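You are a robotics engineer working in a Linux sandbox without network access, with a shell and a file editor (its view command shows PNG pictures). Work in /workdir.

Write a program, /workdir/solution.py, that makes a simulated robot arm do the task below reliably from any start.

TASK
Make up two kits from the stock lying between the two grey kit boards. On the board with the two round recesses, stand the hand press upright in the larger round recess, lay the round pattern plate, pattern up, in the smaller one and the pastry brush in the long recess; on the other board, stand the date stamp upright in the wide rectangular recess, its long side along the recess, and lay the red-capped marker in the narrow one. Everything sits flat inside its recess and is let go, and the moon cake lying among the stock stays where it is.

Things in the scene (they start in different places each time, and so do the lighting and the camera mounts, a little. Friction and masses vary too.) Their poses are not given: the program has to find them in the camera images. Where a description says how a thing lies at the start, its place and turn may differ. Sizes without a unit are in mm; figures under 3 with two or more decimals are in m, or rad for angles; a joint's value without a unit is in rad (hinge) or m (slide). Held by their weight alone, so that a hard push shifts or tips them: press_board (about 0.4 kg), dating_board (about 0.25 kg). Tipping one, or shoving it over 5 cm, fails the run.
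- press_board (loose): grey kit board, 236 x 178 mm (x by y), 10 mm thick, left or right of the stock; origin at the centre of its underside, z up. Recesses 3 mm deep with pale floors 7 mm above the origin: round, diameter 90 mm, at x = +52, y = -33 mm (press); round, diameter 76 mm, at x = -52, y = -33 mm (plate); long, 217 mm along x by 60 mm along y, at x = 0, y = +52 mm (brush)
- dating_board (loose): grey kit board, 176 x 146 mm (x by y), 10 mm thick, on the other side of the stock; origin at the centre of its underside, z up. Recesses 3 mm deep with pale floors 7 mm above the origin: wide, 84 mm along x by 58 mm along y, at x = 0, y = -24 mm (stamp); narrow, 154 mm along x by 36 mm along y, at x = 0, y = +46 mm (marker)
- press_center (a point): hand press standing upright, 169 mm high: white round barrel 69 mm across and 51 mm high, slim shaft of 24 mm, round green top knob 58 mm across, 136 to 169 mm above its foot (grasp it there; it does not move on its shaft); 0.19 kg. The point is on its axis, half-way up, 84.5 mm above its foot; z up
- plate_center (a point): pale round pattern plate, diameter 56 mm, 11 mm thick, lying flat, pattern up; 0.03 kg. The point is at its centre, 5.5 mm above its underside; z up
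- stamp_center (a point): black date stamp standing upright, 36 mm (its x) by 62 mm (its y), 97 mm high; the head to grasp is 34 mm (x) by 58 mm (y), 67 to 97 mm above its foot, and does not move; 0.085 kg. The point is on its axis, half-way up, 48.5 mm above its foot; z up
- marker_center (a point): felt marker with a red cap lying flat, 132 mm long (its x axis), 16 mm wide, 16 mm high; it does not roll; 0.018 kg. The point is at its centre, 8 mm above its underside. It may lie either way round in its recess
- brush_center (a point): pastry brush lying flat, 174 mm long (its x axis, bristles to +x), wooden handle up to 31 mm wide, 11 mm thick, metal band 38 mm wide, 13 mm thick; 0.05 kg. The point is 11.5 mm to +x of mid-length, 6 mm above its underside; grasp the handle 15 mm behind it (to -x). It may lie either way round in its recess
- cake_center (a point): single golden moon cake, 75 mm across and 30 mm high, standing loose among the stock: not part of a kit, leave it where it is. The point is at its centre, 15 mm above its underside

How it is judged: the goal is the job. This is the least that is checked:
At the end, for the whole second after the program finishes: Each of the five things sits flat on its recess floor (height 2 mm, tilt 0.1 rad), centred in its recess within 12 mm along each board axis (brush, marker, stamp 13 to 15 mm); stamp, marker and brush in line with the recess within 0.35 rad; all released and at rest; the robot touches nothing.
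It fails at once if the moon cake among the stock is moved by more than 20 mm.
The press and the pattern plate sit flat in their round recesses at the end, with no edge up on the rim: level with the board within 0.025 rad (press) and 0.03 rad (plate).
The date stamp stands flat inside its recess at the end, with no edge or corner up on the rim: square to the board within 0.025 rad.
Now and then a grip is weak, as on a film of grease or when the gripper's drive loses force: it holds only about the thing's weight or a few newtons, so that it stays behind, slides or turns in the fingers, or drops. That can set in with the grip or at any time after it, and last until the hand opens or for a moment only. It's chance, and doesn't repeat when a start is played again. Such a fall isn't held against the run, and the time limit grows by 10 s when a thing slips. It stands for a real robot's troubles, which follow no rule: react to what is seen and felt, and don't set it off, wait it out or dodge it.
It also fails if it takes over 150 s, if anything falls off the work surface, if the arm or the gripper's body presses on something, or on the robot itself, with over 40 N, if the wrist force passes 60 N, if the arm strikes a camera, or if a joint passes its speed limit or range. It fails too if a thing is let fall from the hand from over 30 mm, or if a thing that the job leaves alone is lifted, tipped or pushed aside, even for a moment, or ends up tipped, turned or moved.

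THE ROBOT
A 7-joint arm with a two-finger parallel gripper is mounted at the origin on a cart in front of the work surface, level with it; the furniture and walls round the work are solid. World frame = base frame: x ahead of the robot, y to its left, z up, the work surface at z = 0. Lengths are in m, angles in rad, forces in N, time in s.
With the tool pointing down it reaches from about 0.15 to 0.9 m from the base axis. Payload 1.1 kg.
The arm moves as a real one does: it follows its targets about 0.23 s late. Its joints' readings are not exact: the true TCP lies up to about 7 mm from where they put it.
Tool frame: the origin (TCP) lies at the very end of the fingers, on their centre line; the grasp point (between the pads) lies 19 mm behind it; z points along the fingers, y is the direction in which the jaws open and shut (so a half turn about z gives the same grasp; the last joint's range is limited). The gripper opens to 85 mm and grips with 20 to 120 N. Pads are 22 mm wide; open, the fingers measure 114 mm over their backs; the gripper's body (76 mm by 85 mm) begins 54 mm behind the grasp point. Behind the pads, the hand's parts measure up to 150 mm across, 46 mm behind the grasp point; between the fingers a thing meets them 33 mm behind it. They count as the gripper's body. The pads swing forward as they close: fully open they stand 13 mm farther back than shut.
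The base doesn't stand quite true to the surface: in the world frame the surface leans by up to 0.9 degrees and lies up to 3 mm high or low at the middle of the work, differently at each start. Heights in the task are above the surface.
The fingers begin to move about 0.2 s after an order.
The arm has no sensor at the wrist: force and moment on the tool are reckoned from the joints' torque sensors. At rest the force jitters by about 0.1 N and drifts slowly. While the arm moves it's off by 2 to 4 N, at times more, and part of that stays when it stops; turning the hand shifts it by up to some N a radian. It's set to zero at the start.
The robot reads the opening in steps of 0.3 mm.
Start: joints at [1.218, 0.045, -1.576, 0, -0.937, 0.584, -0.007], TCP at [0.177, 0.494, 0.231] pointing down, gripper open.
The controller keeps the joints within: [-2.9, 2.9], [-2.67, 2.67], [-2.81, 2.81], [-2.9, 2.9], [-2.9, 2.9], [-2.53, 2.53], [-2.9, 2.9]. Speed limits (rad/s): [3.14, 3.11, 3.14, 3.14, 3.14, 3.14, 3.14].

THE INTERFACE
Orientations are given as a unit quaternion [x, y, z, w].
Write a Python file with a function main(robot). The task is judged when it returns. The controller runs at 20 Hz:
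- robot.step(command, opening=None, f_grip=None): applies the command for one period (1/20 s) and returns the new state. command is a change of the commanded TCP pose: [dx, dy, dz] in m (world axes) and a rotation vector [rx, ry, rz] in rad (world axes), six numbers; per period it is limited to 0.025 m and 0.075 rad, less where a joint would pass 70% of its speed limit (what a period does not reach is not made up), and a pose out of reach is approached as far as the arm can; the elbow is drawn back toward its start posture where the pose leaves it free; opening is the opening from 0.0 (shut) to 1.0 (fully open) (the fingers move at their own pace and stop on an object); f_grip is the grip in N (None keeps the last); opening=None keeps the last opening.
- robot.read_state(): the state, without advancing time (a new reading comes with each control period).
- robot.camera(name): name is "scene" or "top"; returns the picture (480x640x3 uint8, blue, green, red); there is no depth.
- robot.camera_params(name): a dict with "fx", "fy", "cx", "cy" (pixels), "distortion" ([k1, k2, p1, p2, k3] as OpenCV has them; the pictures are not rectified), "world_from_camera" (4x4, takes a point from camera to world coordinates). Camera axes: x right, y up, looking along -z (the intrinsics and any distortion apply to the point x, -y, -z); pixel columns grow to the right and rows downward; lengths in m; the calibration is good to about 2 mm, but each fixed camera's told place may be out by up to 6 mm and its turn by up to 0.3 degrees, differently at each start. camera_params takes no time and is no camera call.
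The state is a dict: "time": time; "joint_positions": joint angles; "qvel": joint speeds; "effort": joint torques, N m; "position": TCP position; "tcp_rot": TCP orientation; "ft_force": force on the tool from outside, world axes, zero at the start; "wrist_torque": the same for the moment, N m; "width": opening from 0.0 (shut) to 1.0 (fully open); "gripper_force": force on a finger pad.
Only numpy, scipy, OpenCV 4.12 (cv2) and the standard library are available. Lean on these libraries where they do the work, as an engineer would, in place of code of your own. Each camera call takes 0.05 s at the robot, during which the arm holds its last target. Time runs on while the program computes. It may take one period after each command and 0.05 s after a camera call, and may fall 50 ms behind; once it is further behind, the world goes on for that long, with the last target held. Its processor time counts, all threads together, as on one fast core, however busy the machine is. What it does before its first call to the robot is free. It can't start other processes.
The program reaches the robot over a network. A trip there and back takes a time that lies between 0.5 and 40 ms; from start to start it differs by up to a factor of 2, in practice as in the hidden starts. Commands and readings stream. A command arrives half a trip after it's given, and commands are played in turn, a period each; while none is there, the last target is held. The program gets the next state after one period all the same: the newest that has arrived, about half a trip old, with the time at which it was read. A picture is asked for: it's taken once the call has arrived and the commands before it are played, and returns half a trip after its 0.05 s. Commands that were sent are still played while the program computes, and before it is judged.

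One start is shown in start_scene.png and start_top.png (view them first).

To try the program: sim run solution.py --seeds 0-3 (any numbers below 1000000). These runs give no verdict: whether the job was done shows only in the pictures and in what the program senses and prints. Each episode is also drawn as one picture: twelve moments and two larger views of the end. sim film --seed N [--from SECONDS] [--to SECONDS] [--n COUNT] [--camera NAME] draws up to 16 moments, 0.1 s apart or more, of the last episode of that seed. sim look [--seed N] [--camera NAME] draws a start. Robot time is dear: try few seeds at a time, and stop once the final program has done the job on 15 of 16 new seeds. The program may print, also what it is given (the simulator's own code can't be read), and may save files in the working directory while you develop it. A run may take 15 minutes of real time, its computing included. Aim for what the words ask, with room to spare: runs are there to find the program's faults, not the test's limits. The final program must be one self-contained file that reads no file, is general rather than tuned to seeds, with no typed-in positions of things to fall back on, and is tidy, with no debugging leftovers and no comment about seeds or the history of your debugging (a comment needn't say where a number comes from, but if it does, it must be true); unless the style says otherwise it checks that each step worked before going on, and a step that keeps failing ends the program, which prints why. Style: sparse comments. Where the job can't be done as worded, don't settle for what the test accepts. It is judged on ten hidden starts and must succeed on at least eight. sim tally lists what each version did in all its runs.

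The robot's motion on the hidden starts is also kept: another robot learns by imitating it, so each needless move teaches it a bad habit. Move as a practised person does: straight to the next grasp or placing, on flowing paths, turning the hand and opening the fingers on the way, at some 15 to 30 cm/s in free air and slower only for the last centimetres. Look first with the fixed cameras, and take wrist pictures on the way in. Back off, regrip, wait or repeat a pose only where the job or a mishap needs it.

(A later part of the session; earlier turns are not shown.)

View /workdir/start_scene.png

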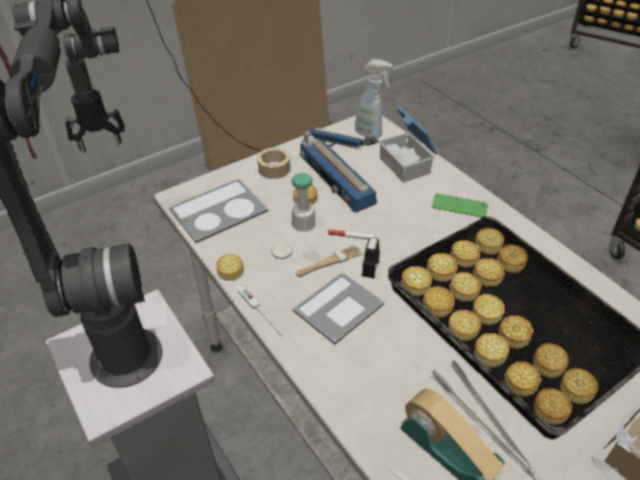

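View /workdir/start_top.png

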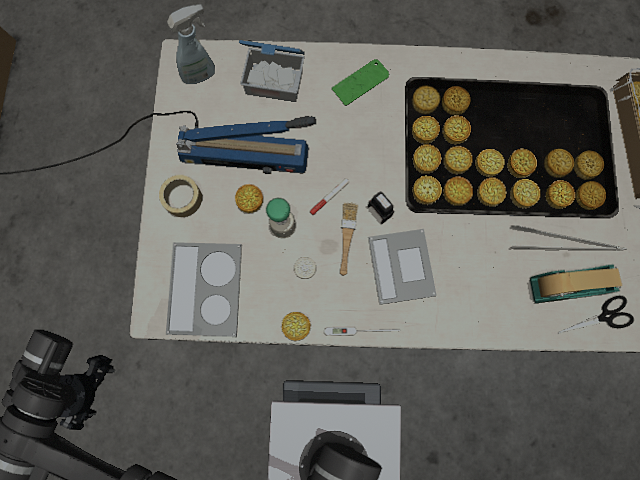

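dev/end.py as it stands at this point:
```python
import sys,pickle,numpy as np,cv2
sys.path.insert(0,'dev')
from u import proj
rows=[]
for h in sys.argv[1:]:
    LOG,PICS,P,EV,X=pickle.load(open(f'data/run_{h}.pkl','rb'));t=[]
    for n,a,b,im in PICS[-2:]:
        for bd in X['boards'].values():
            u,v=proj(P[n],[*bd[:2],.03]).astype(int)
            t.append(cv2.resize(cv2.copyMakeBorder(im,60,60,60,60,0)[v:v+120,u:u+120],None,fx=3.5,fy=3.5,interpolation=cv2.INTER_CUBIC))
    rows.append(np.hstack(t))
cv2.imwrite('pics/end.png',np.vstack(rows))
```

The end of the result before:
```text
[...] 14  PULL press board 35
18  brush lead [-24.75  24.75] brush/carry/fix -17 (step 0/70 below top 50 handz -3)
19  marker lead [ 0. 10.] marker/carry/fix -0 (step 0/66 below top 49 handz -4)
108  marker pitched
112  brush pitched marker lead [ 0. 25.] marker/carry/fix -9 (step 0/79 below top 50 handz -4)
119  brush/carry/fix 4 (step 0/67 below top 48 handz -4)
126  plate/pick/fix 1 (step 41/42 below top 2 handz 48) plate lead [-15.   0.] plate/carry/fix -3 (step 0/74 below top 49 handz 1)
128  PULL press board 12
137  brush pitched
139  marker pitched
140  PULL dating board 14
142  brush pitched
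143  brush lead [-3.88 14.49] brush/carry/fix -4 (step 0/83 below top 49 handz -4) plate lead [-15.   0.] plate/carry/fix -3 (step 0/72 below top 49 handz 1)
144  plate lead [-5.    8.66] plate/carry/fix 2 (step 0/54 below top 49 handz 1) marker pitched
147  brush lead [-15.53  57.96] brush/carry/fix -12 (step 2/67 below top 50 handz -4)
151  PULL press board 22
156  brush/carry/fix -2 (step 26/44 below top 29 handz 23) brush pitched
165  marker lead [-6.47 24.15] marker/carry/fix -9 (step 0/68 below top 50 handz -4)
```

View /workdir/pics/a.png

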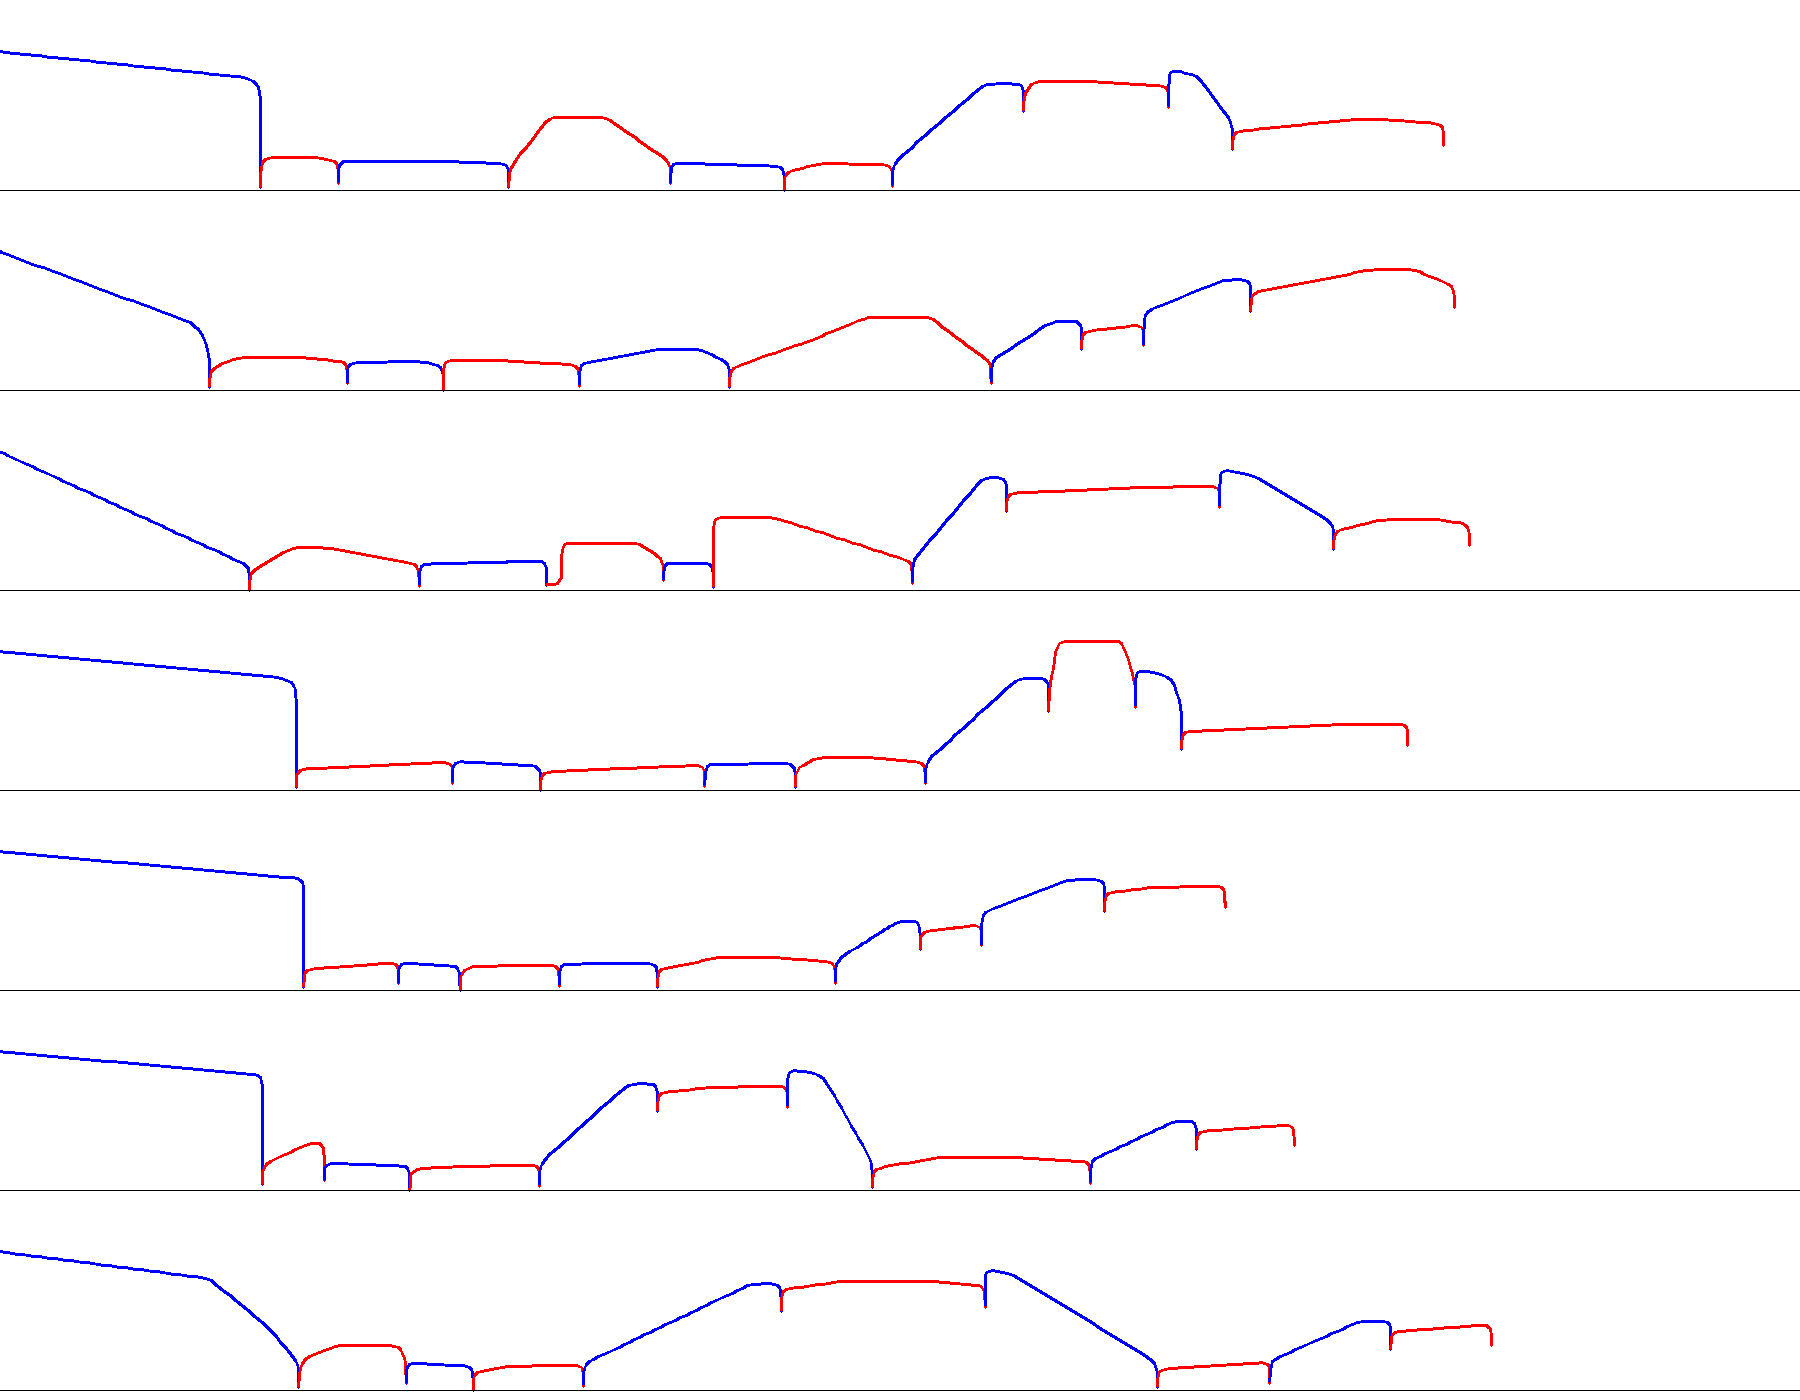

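```bash
cd /workdir && sim run solution.py --seeds 200-203
```

```text
seed 200: ran (44.93 s, 0.33 s of it while the program computed)
  peaks (forces smoothed over 0.04 s; joint_speed as a share of its limit): {'wrist_N': 23.6, 'joint_speed': 0.46}
  printed:
    The brush slipped out of the fingers; looking for it again.
    Both kits are made up. Seen off centre, in mm: marker 4.8, brush 1.9, plate 2.0, stamp 4.1, press 1.9.
seed 201: ran (36.18 s, 0.13 s of it while the program computed)
  peaks (forces smoothed over 0.04 s; joint_speed as a share of its limit): {'wrist_N': 16.44, 'joint_speed': 0.32}
  printed:
    Both kits are made up. Seen off centre, in mm: marker 2.7, brush 2.7, plate 1.9, stamp 2.7, press 2.9.
seed 202: ran (36.42 s, 0.35 s of it while the program computed)
  peaks (forces smoothed over 0.04 s; joint_speed as a share of its limit): {'wrist_N': 20.05, 'joint_speed': 0.47}
  printed:
    Both kits are made up. Seen off centre, in mm: marker 1.1, brush 3.7, plate 0.5, stamp 2.2, press 1.2.
seed 203: ran (38.63 s, 0.3 s of it while the program computed)
  peaks (forces smoothed over 0.04 s; joint_speed as a share of its limit): {'wrist_N': 20.81, 'joint_speed': 0.46}
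  printed:
    Both kits are made up. Seen off centre, in mm: marker 2.9, brush 1.5, plate 1.1, stamp 2.0, press 0.4.
seed 200 drawn, picture: /workdir/pics/film_43_200.png
seed 201 drawn, picture: /workdir/pics/film_43_201.png
seed 202 drawn, picture: /workdir/pics/film_43_202.png
seed 203 drawn, picture: /workdir/pics/film_43_203.png
4 run
```

```bash
cd /workdir && cat > dev/ends.py <<'E'
import sys,glob,os,cv2,numpy as np
R=[]
for s in sys.argv[1:]:
    im=cv2.imread(max(glob.glob(f'pics/film_*_{s}.png'),key=os.path.getmtime))
    t=np.hstack([cv2.resize(im[830:1030,110:490],None,fx=2.6,fy=2.6,interpolation=cv2.INTER_CUBIC),cv2.resize(im[810:1080,720:1080],(693,520),interpolation=cv2.INTER_CUBIC)])
    cv2.putText(t,s,(5,25),0,.9,(0,0,255),2);R.append(t)
cv2.imwrite('pics/end.png',np.vstack(R))
E
python3 dev/ends.py 200 201 202 203
```

View /workdir/pics/end.png

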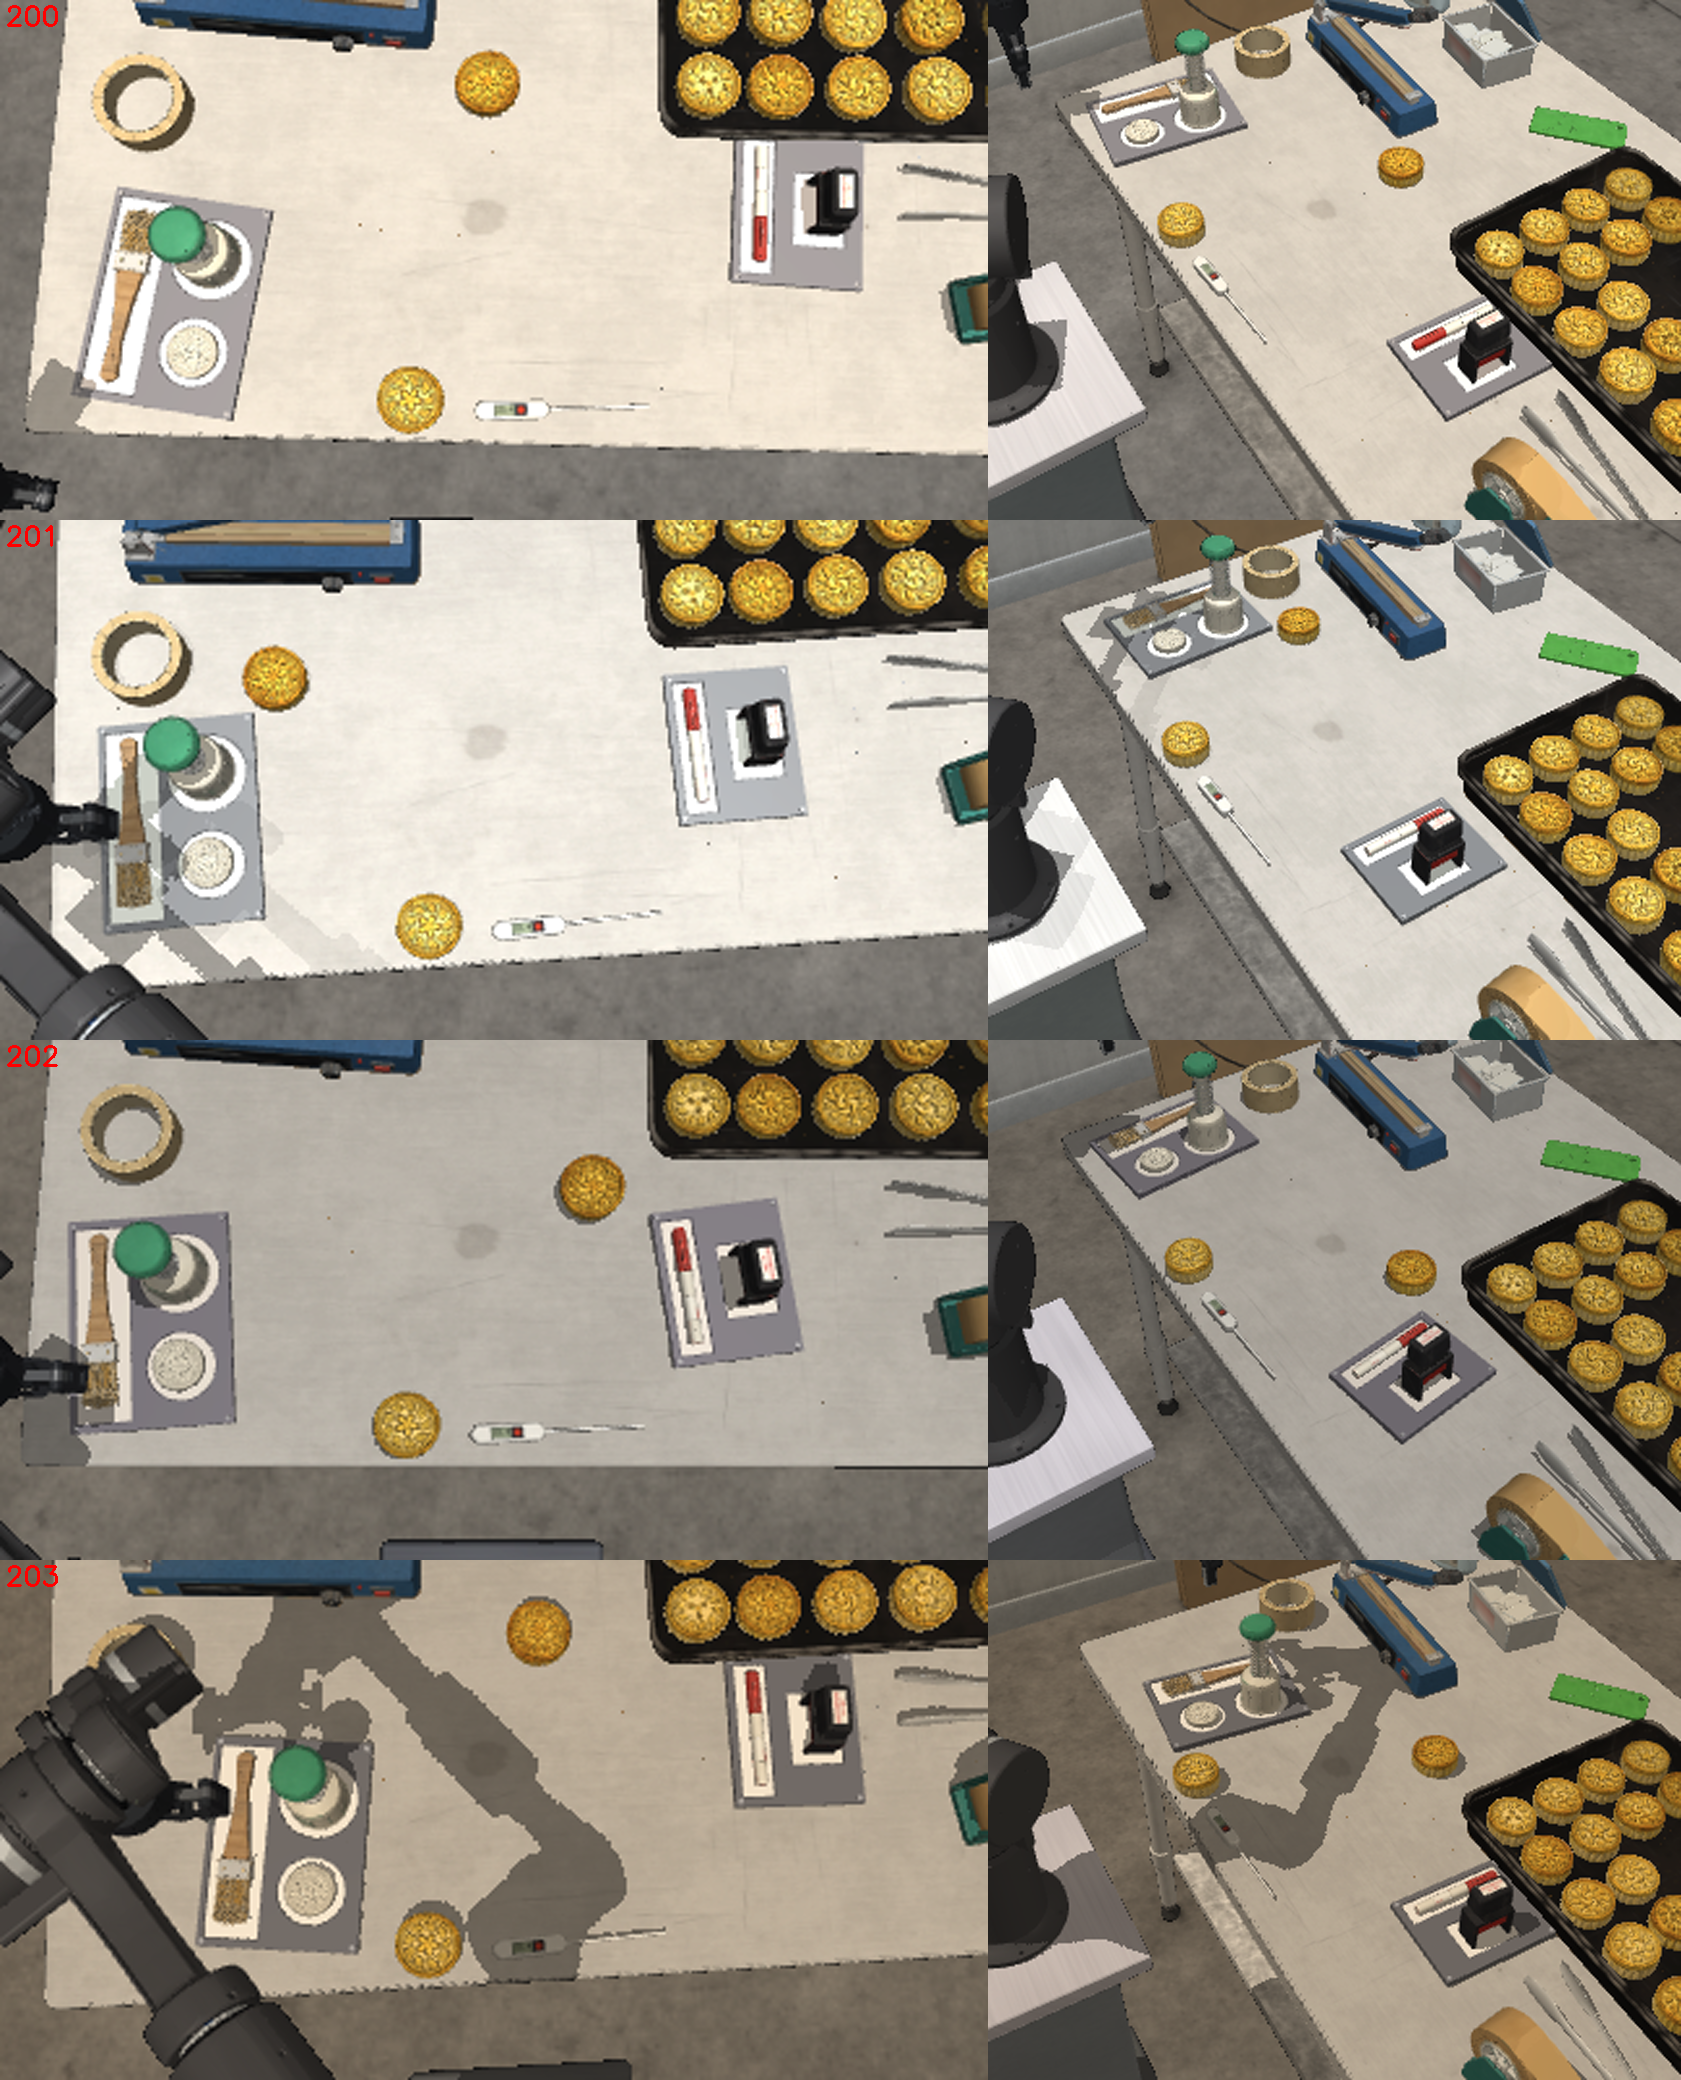

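```bash
cd /workdir && sim film --seed 200 --from 30 --to 45 --n 16 --camera top; cp $(ls -t pics/*.png | head -1) pics/a.png; sim run solution.py --seeds 204-207 | grep -v drawn; python3 dev/ends.py 204 205 206 207
```

View /workdir/pics/a.png

View /workdir/pics/end.png

```text
picture: /workdir/pics/part_2_200.png
seed 204: ran (36.59 s, 0.25 s of it while the program computed)
  peaks (forces smoothed over 0.04 s; joint_speed as a share of its limit): {'wrist_N': 19.51, 'joint_speed': 0.31}
  printed:
    Both kits are made up. Seen off centre, in mm: marker 1.1, brush 1.4, plate 2.0, stamp 0.7, press 2.9.
seed 205: ran (38.11 s, 0.42 s of it while the program computed)
  peaks (forces smoothed over 0.04 s; joint_speed as a share of its limit): {'wrist_N': 17.92, 'joint_speed': 0.46}
  printed:
    Both kits are made up. Seen off centre, in mm: marker 1.4, brush 1.9, plate 2.7, stamp 1.5, press 3.4.
seed 206: ran (36.68 s, 0.33 s of it while the program computed)
  peaks (forces smoothed over 0.04 s; joint_speed as a share of its limit): {'wrist_N': 15.71, 'joint_speed': 0.48}
  printed:
    Both kits are made up. Seen off centre, in mm: marker 1.4, brush 2.2, plate 1.7, stamp 3.0, press 2.7.
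seed 207: ran (37.03 s, 0.33 s of it while the program computed)
  peaks (forces smoothed over 0.04 s; joint_speed as a share of its limit): {'wrist_N': 20.07, 'joint_speed': 0.36}
  printed:
    Both kits are made up. Seen off centre, in mm: marker 1.5, brush 1.9, plate 2.0, stamp 2.4, press 1.2.
4 run
```

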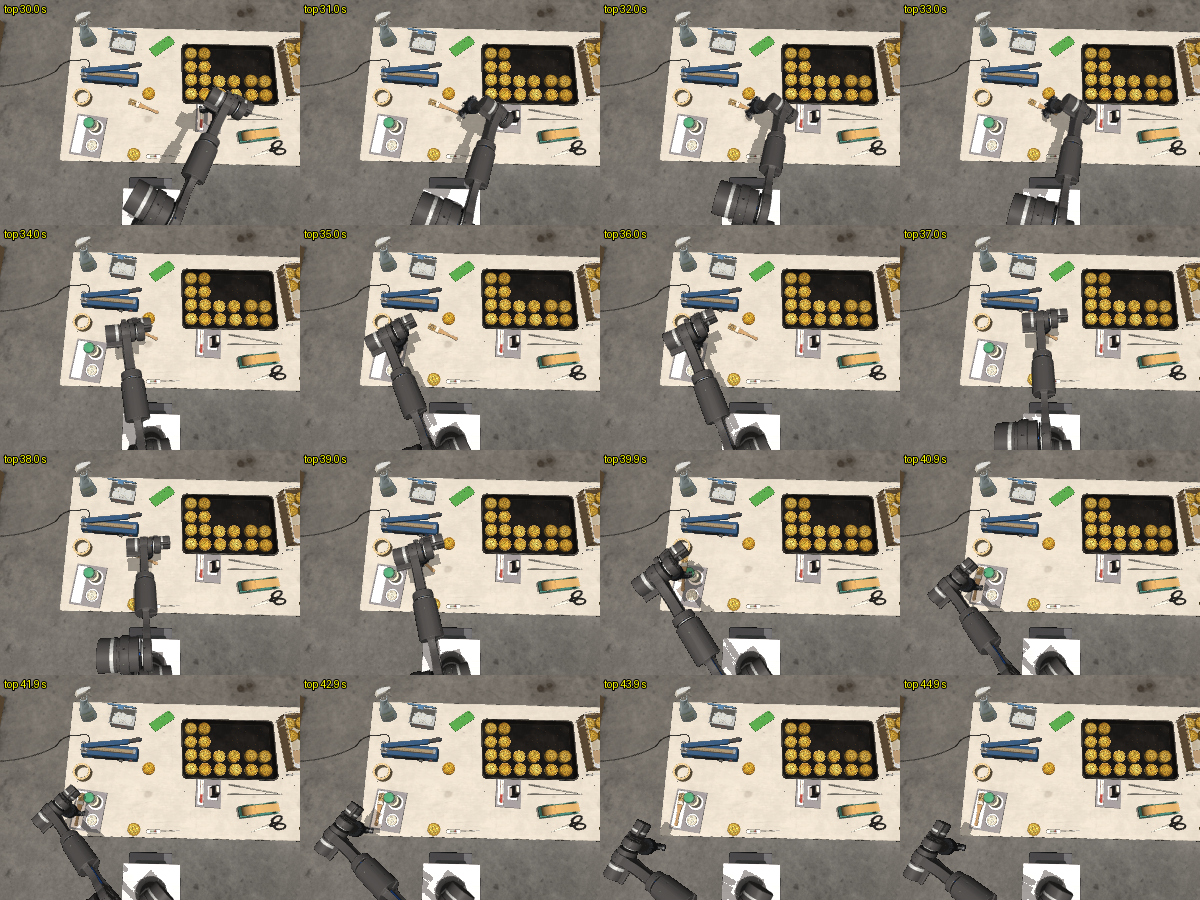

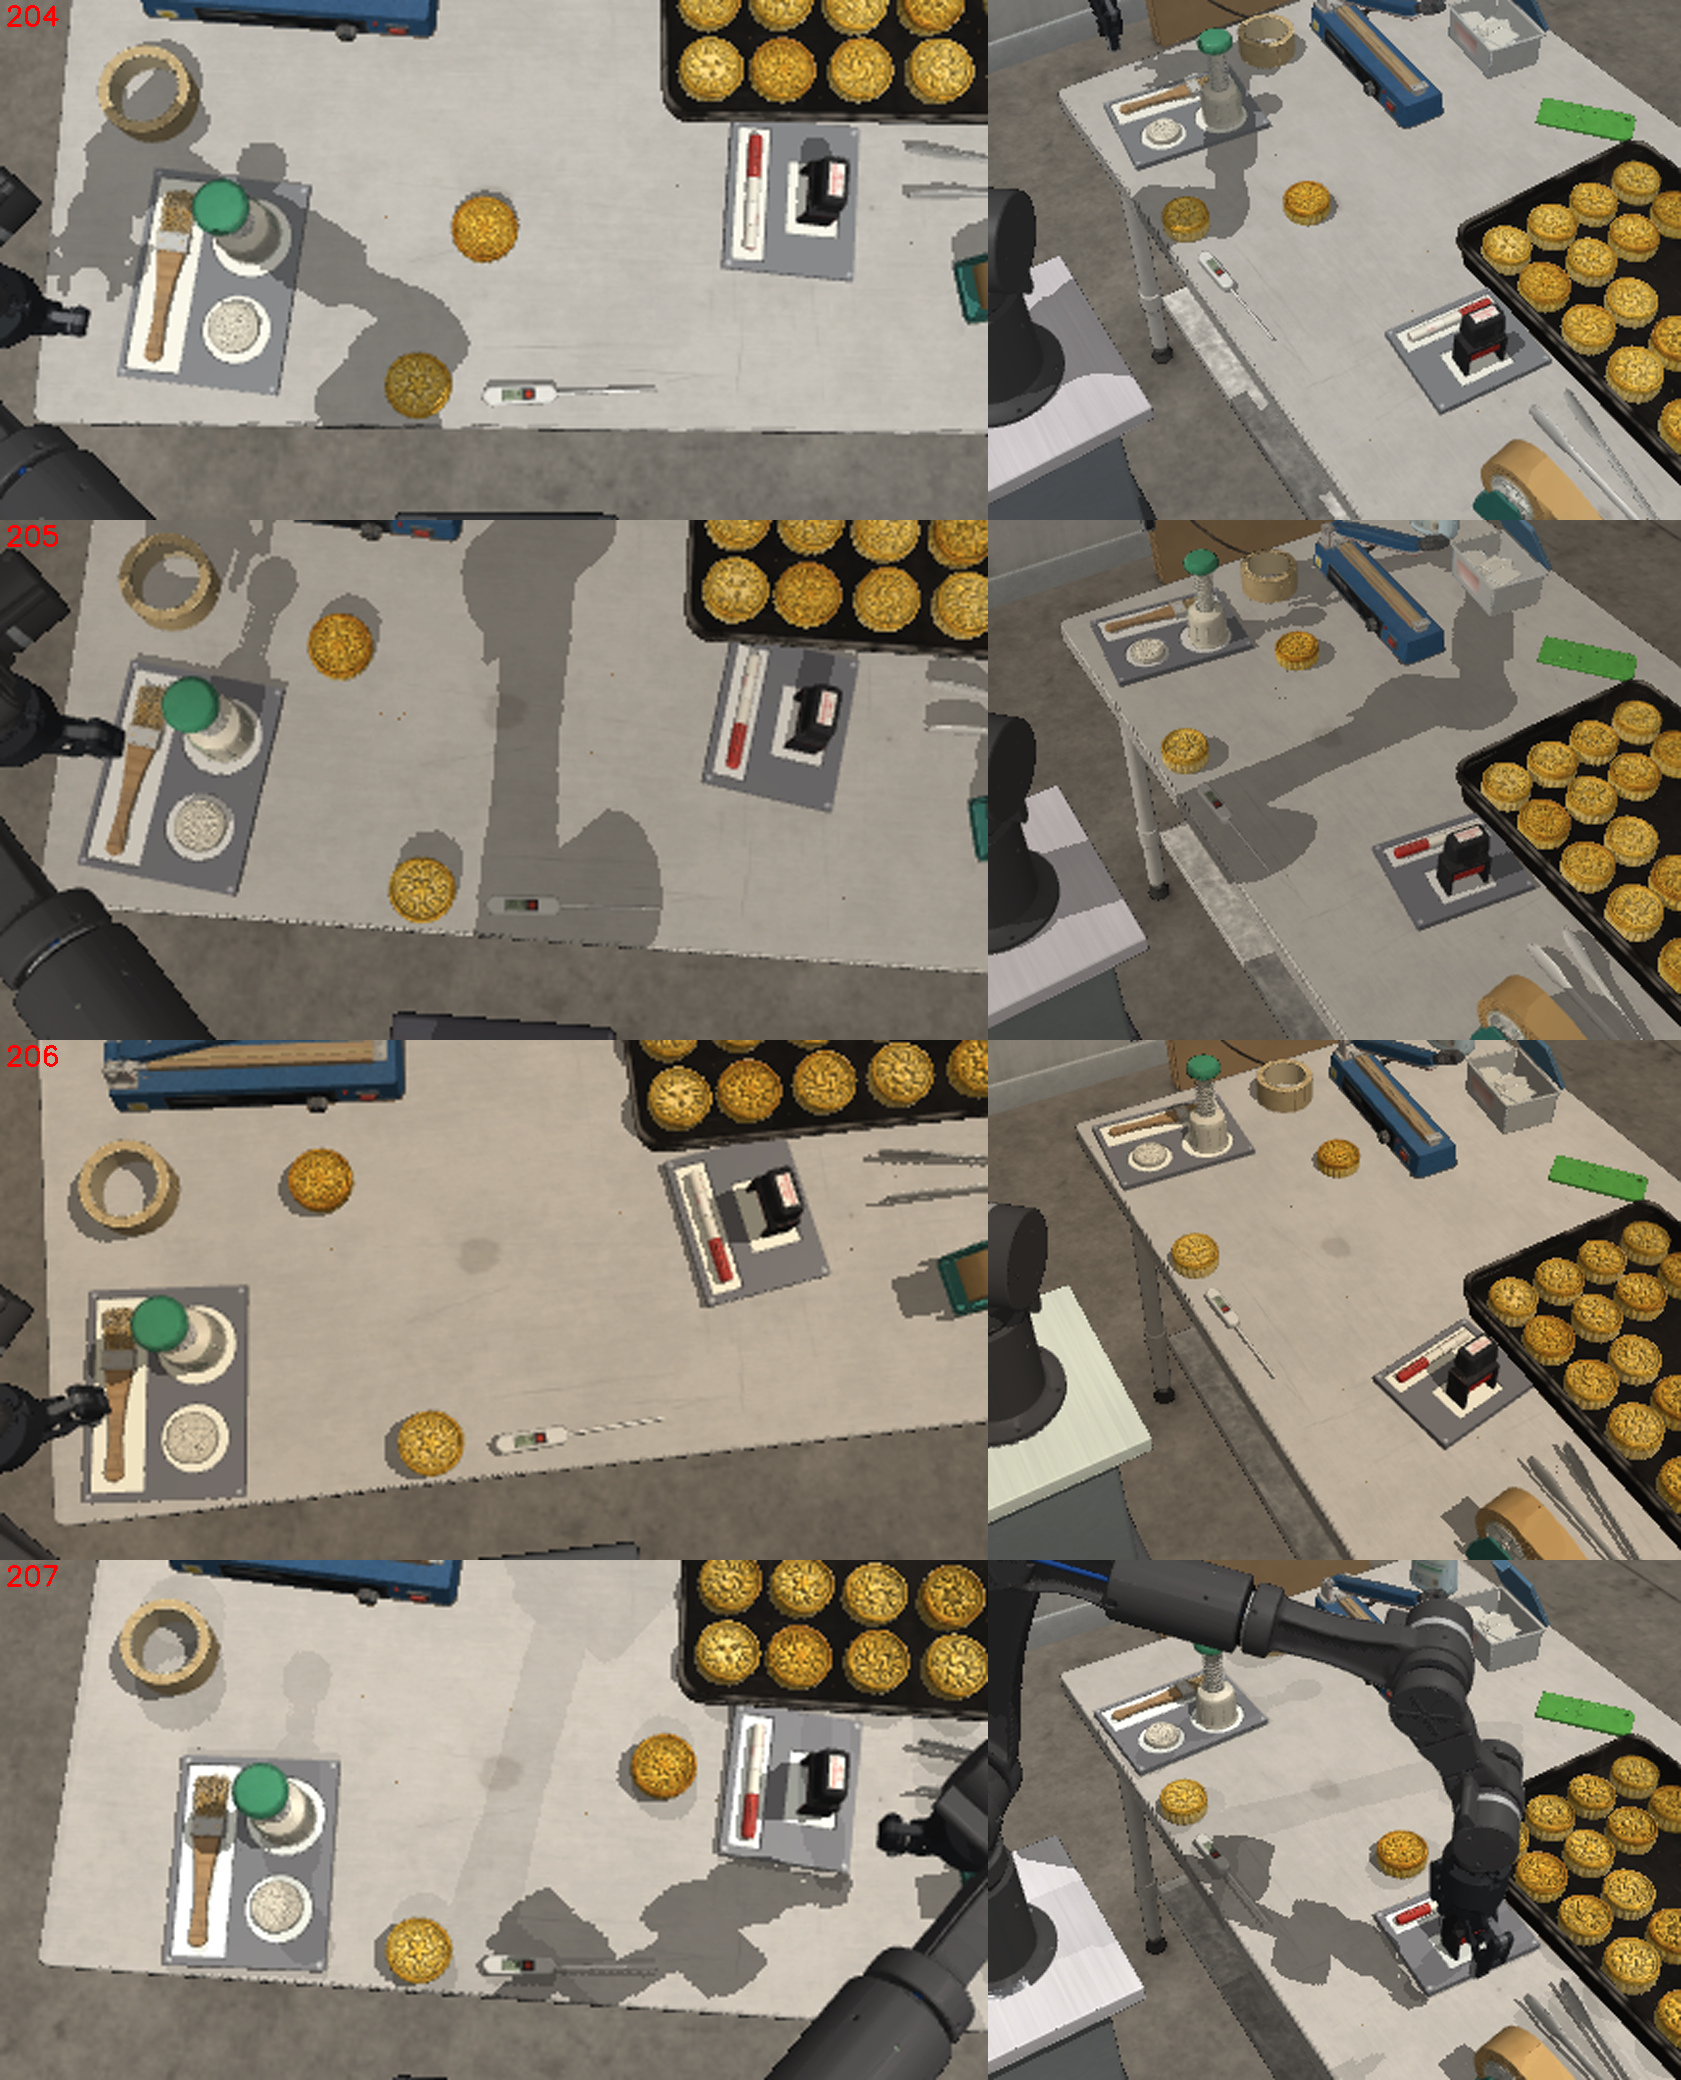

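```bash
cd /workdir && sim run solution.py --seeds 208-211 | grep -v drawn; python3 dev/ends.py 208 209 210 211
```

View /workdir/pics/end.png

```text
seed 208: ran (37.33 s, 0.24 s of it while the program computed)
  peaks (forces smoothed over 0.04 s; joint_speed as a share of its limit): {'wrist_N': 19.38, 'joint_speed': 0.47}
  printed:
    Both kits are made up. Seen off centre, in mm: marker 0.8, brush 2.2, plate 2.4, stamp 1.2, press 3.2.
seed 209: ran (34.77 s, 0.25 s of it while the program computed)
  peaks (forces smoothed over 0.04 s; joint_speed as a share of its limit): {'wrist_N': 22.45, 'joint_speed': 0.45}
  printed:
    Both kits are made up. Seen off centre, in mm: marker 0.7, brush 3.2, plate 1.2, stamp 2.2, press 1.4.
seed 210: ran (36.1 s, 0.2 s of it while the program computed)
  peaks (forces smoothed over 0.04 s; joint_speed as a share of its limit): {'wrist_N': 24.25, 'joint_speed': 0.44}
  printed:
    Both kits are made up. Seen off centre, in mm: marker 1.4, brush 1.4, plate 1.1, stamp 1.5, press 1.9.
seed 211: ran (34.9 s, 0.38 s of it while the program computed)
  peaks (forces smoothed over 0.04 s; joint_speed as a share of its limit): {'wrist_N': 24.55, 'joint_speed': 0.47}
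  printed:
    Both kits are made up. Seen off centre, in mm: marker 2.2, brush 1.9, plate 1.5, stamp 0.8, press 1.6.
4 run
```

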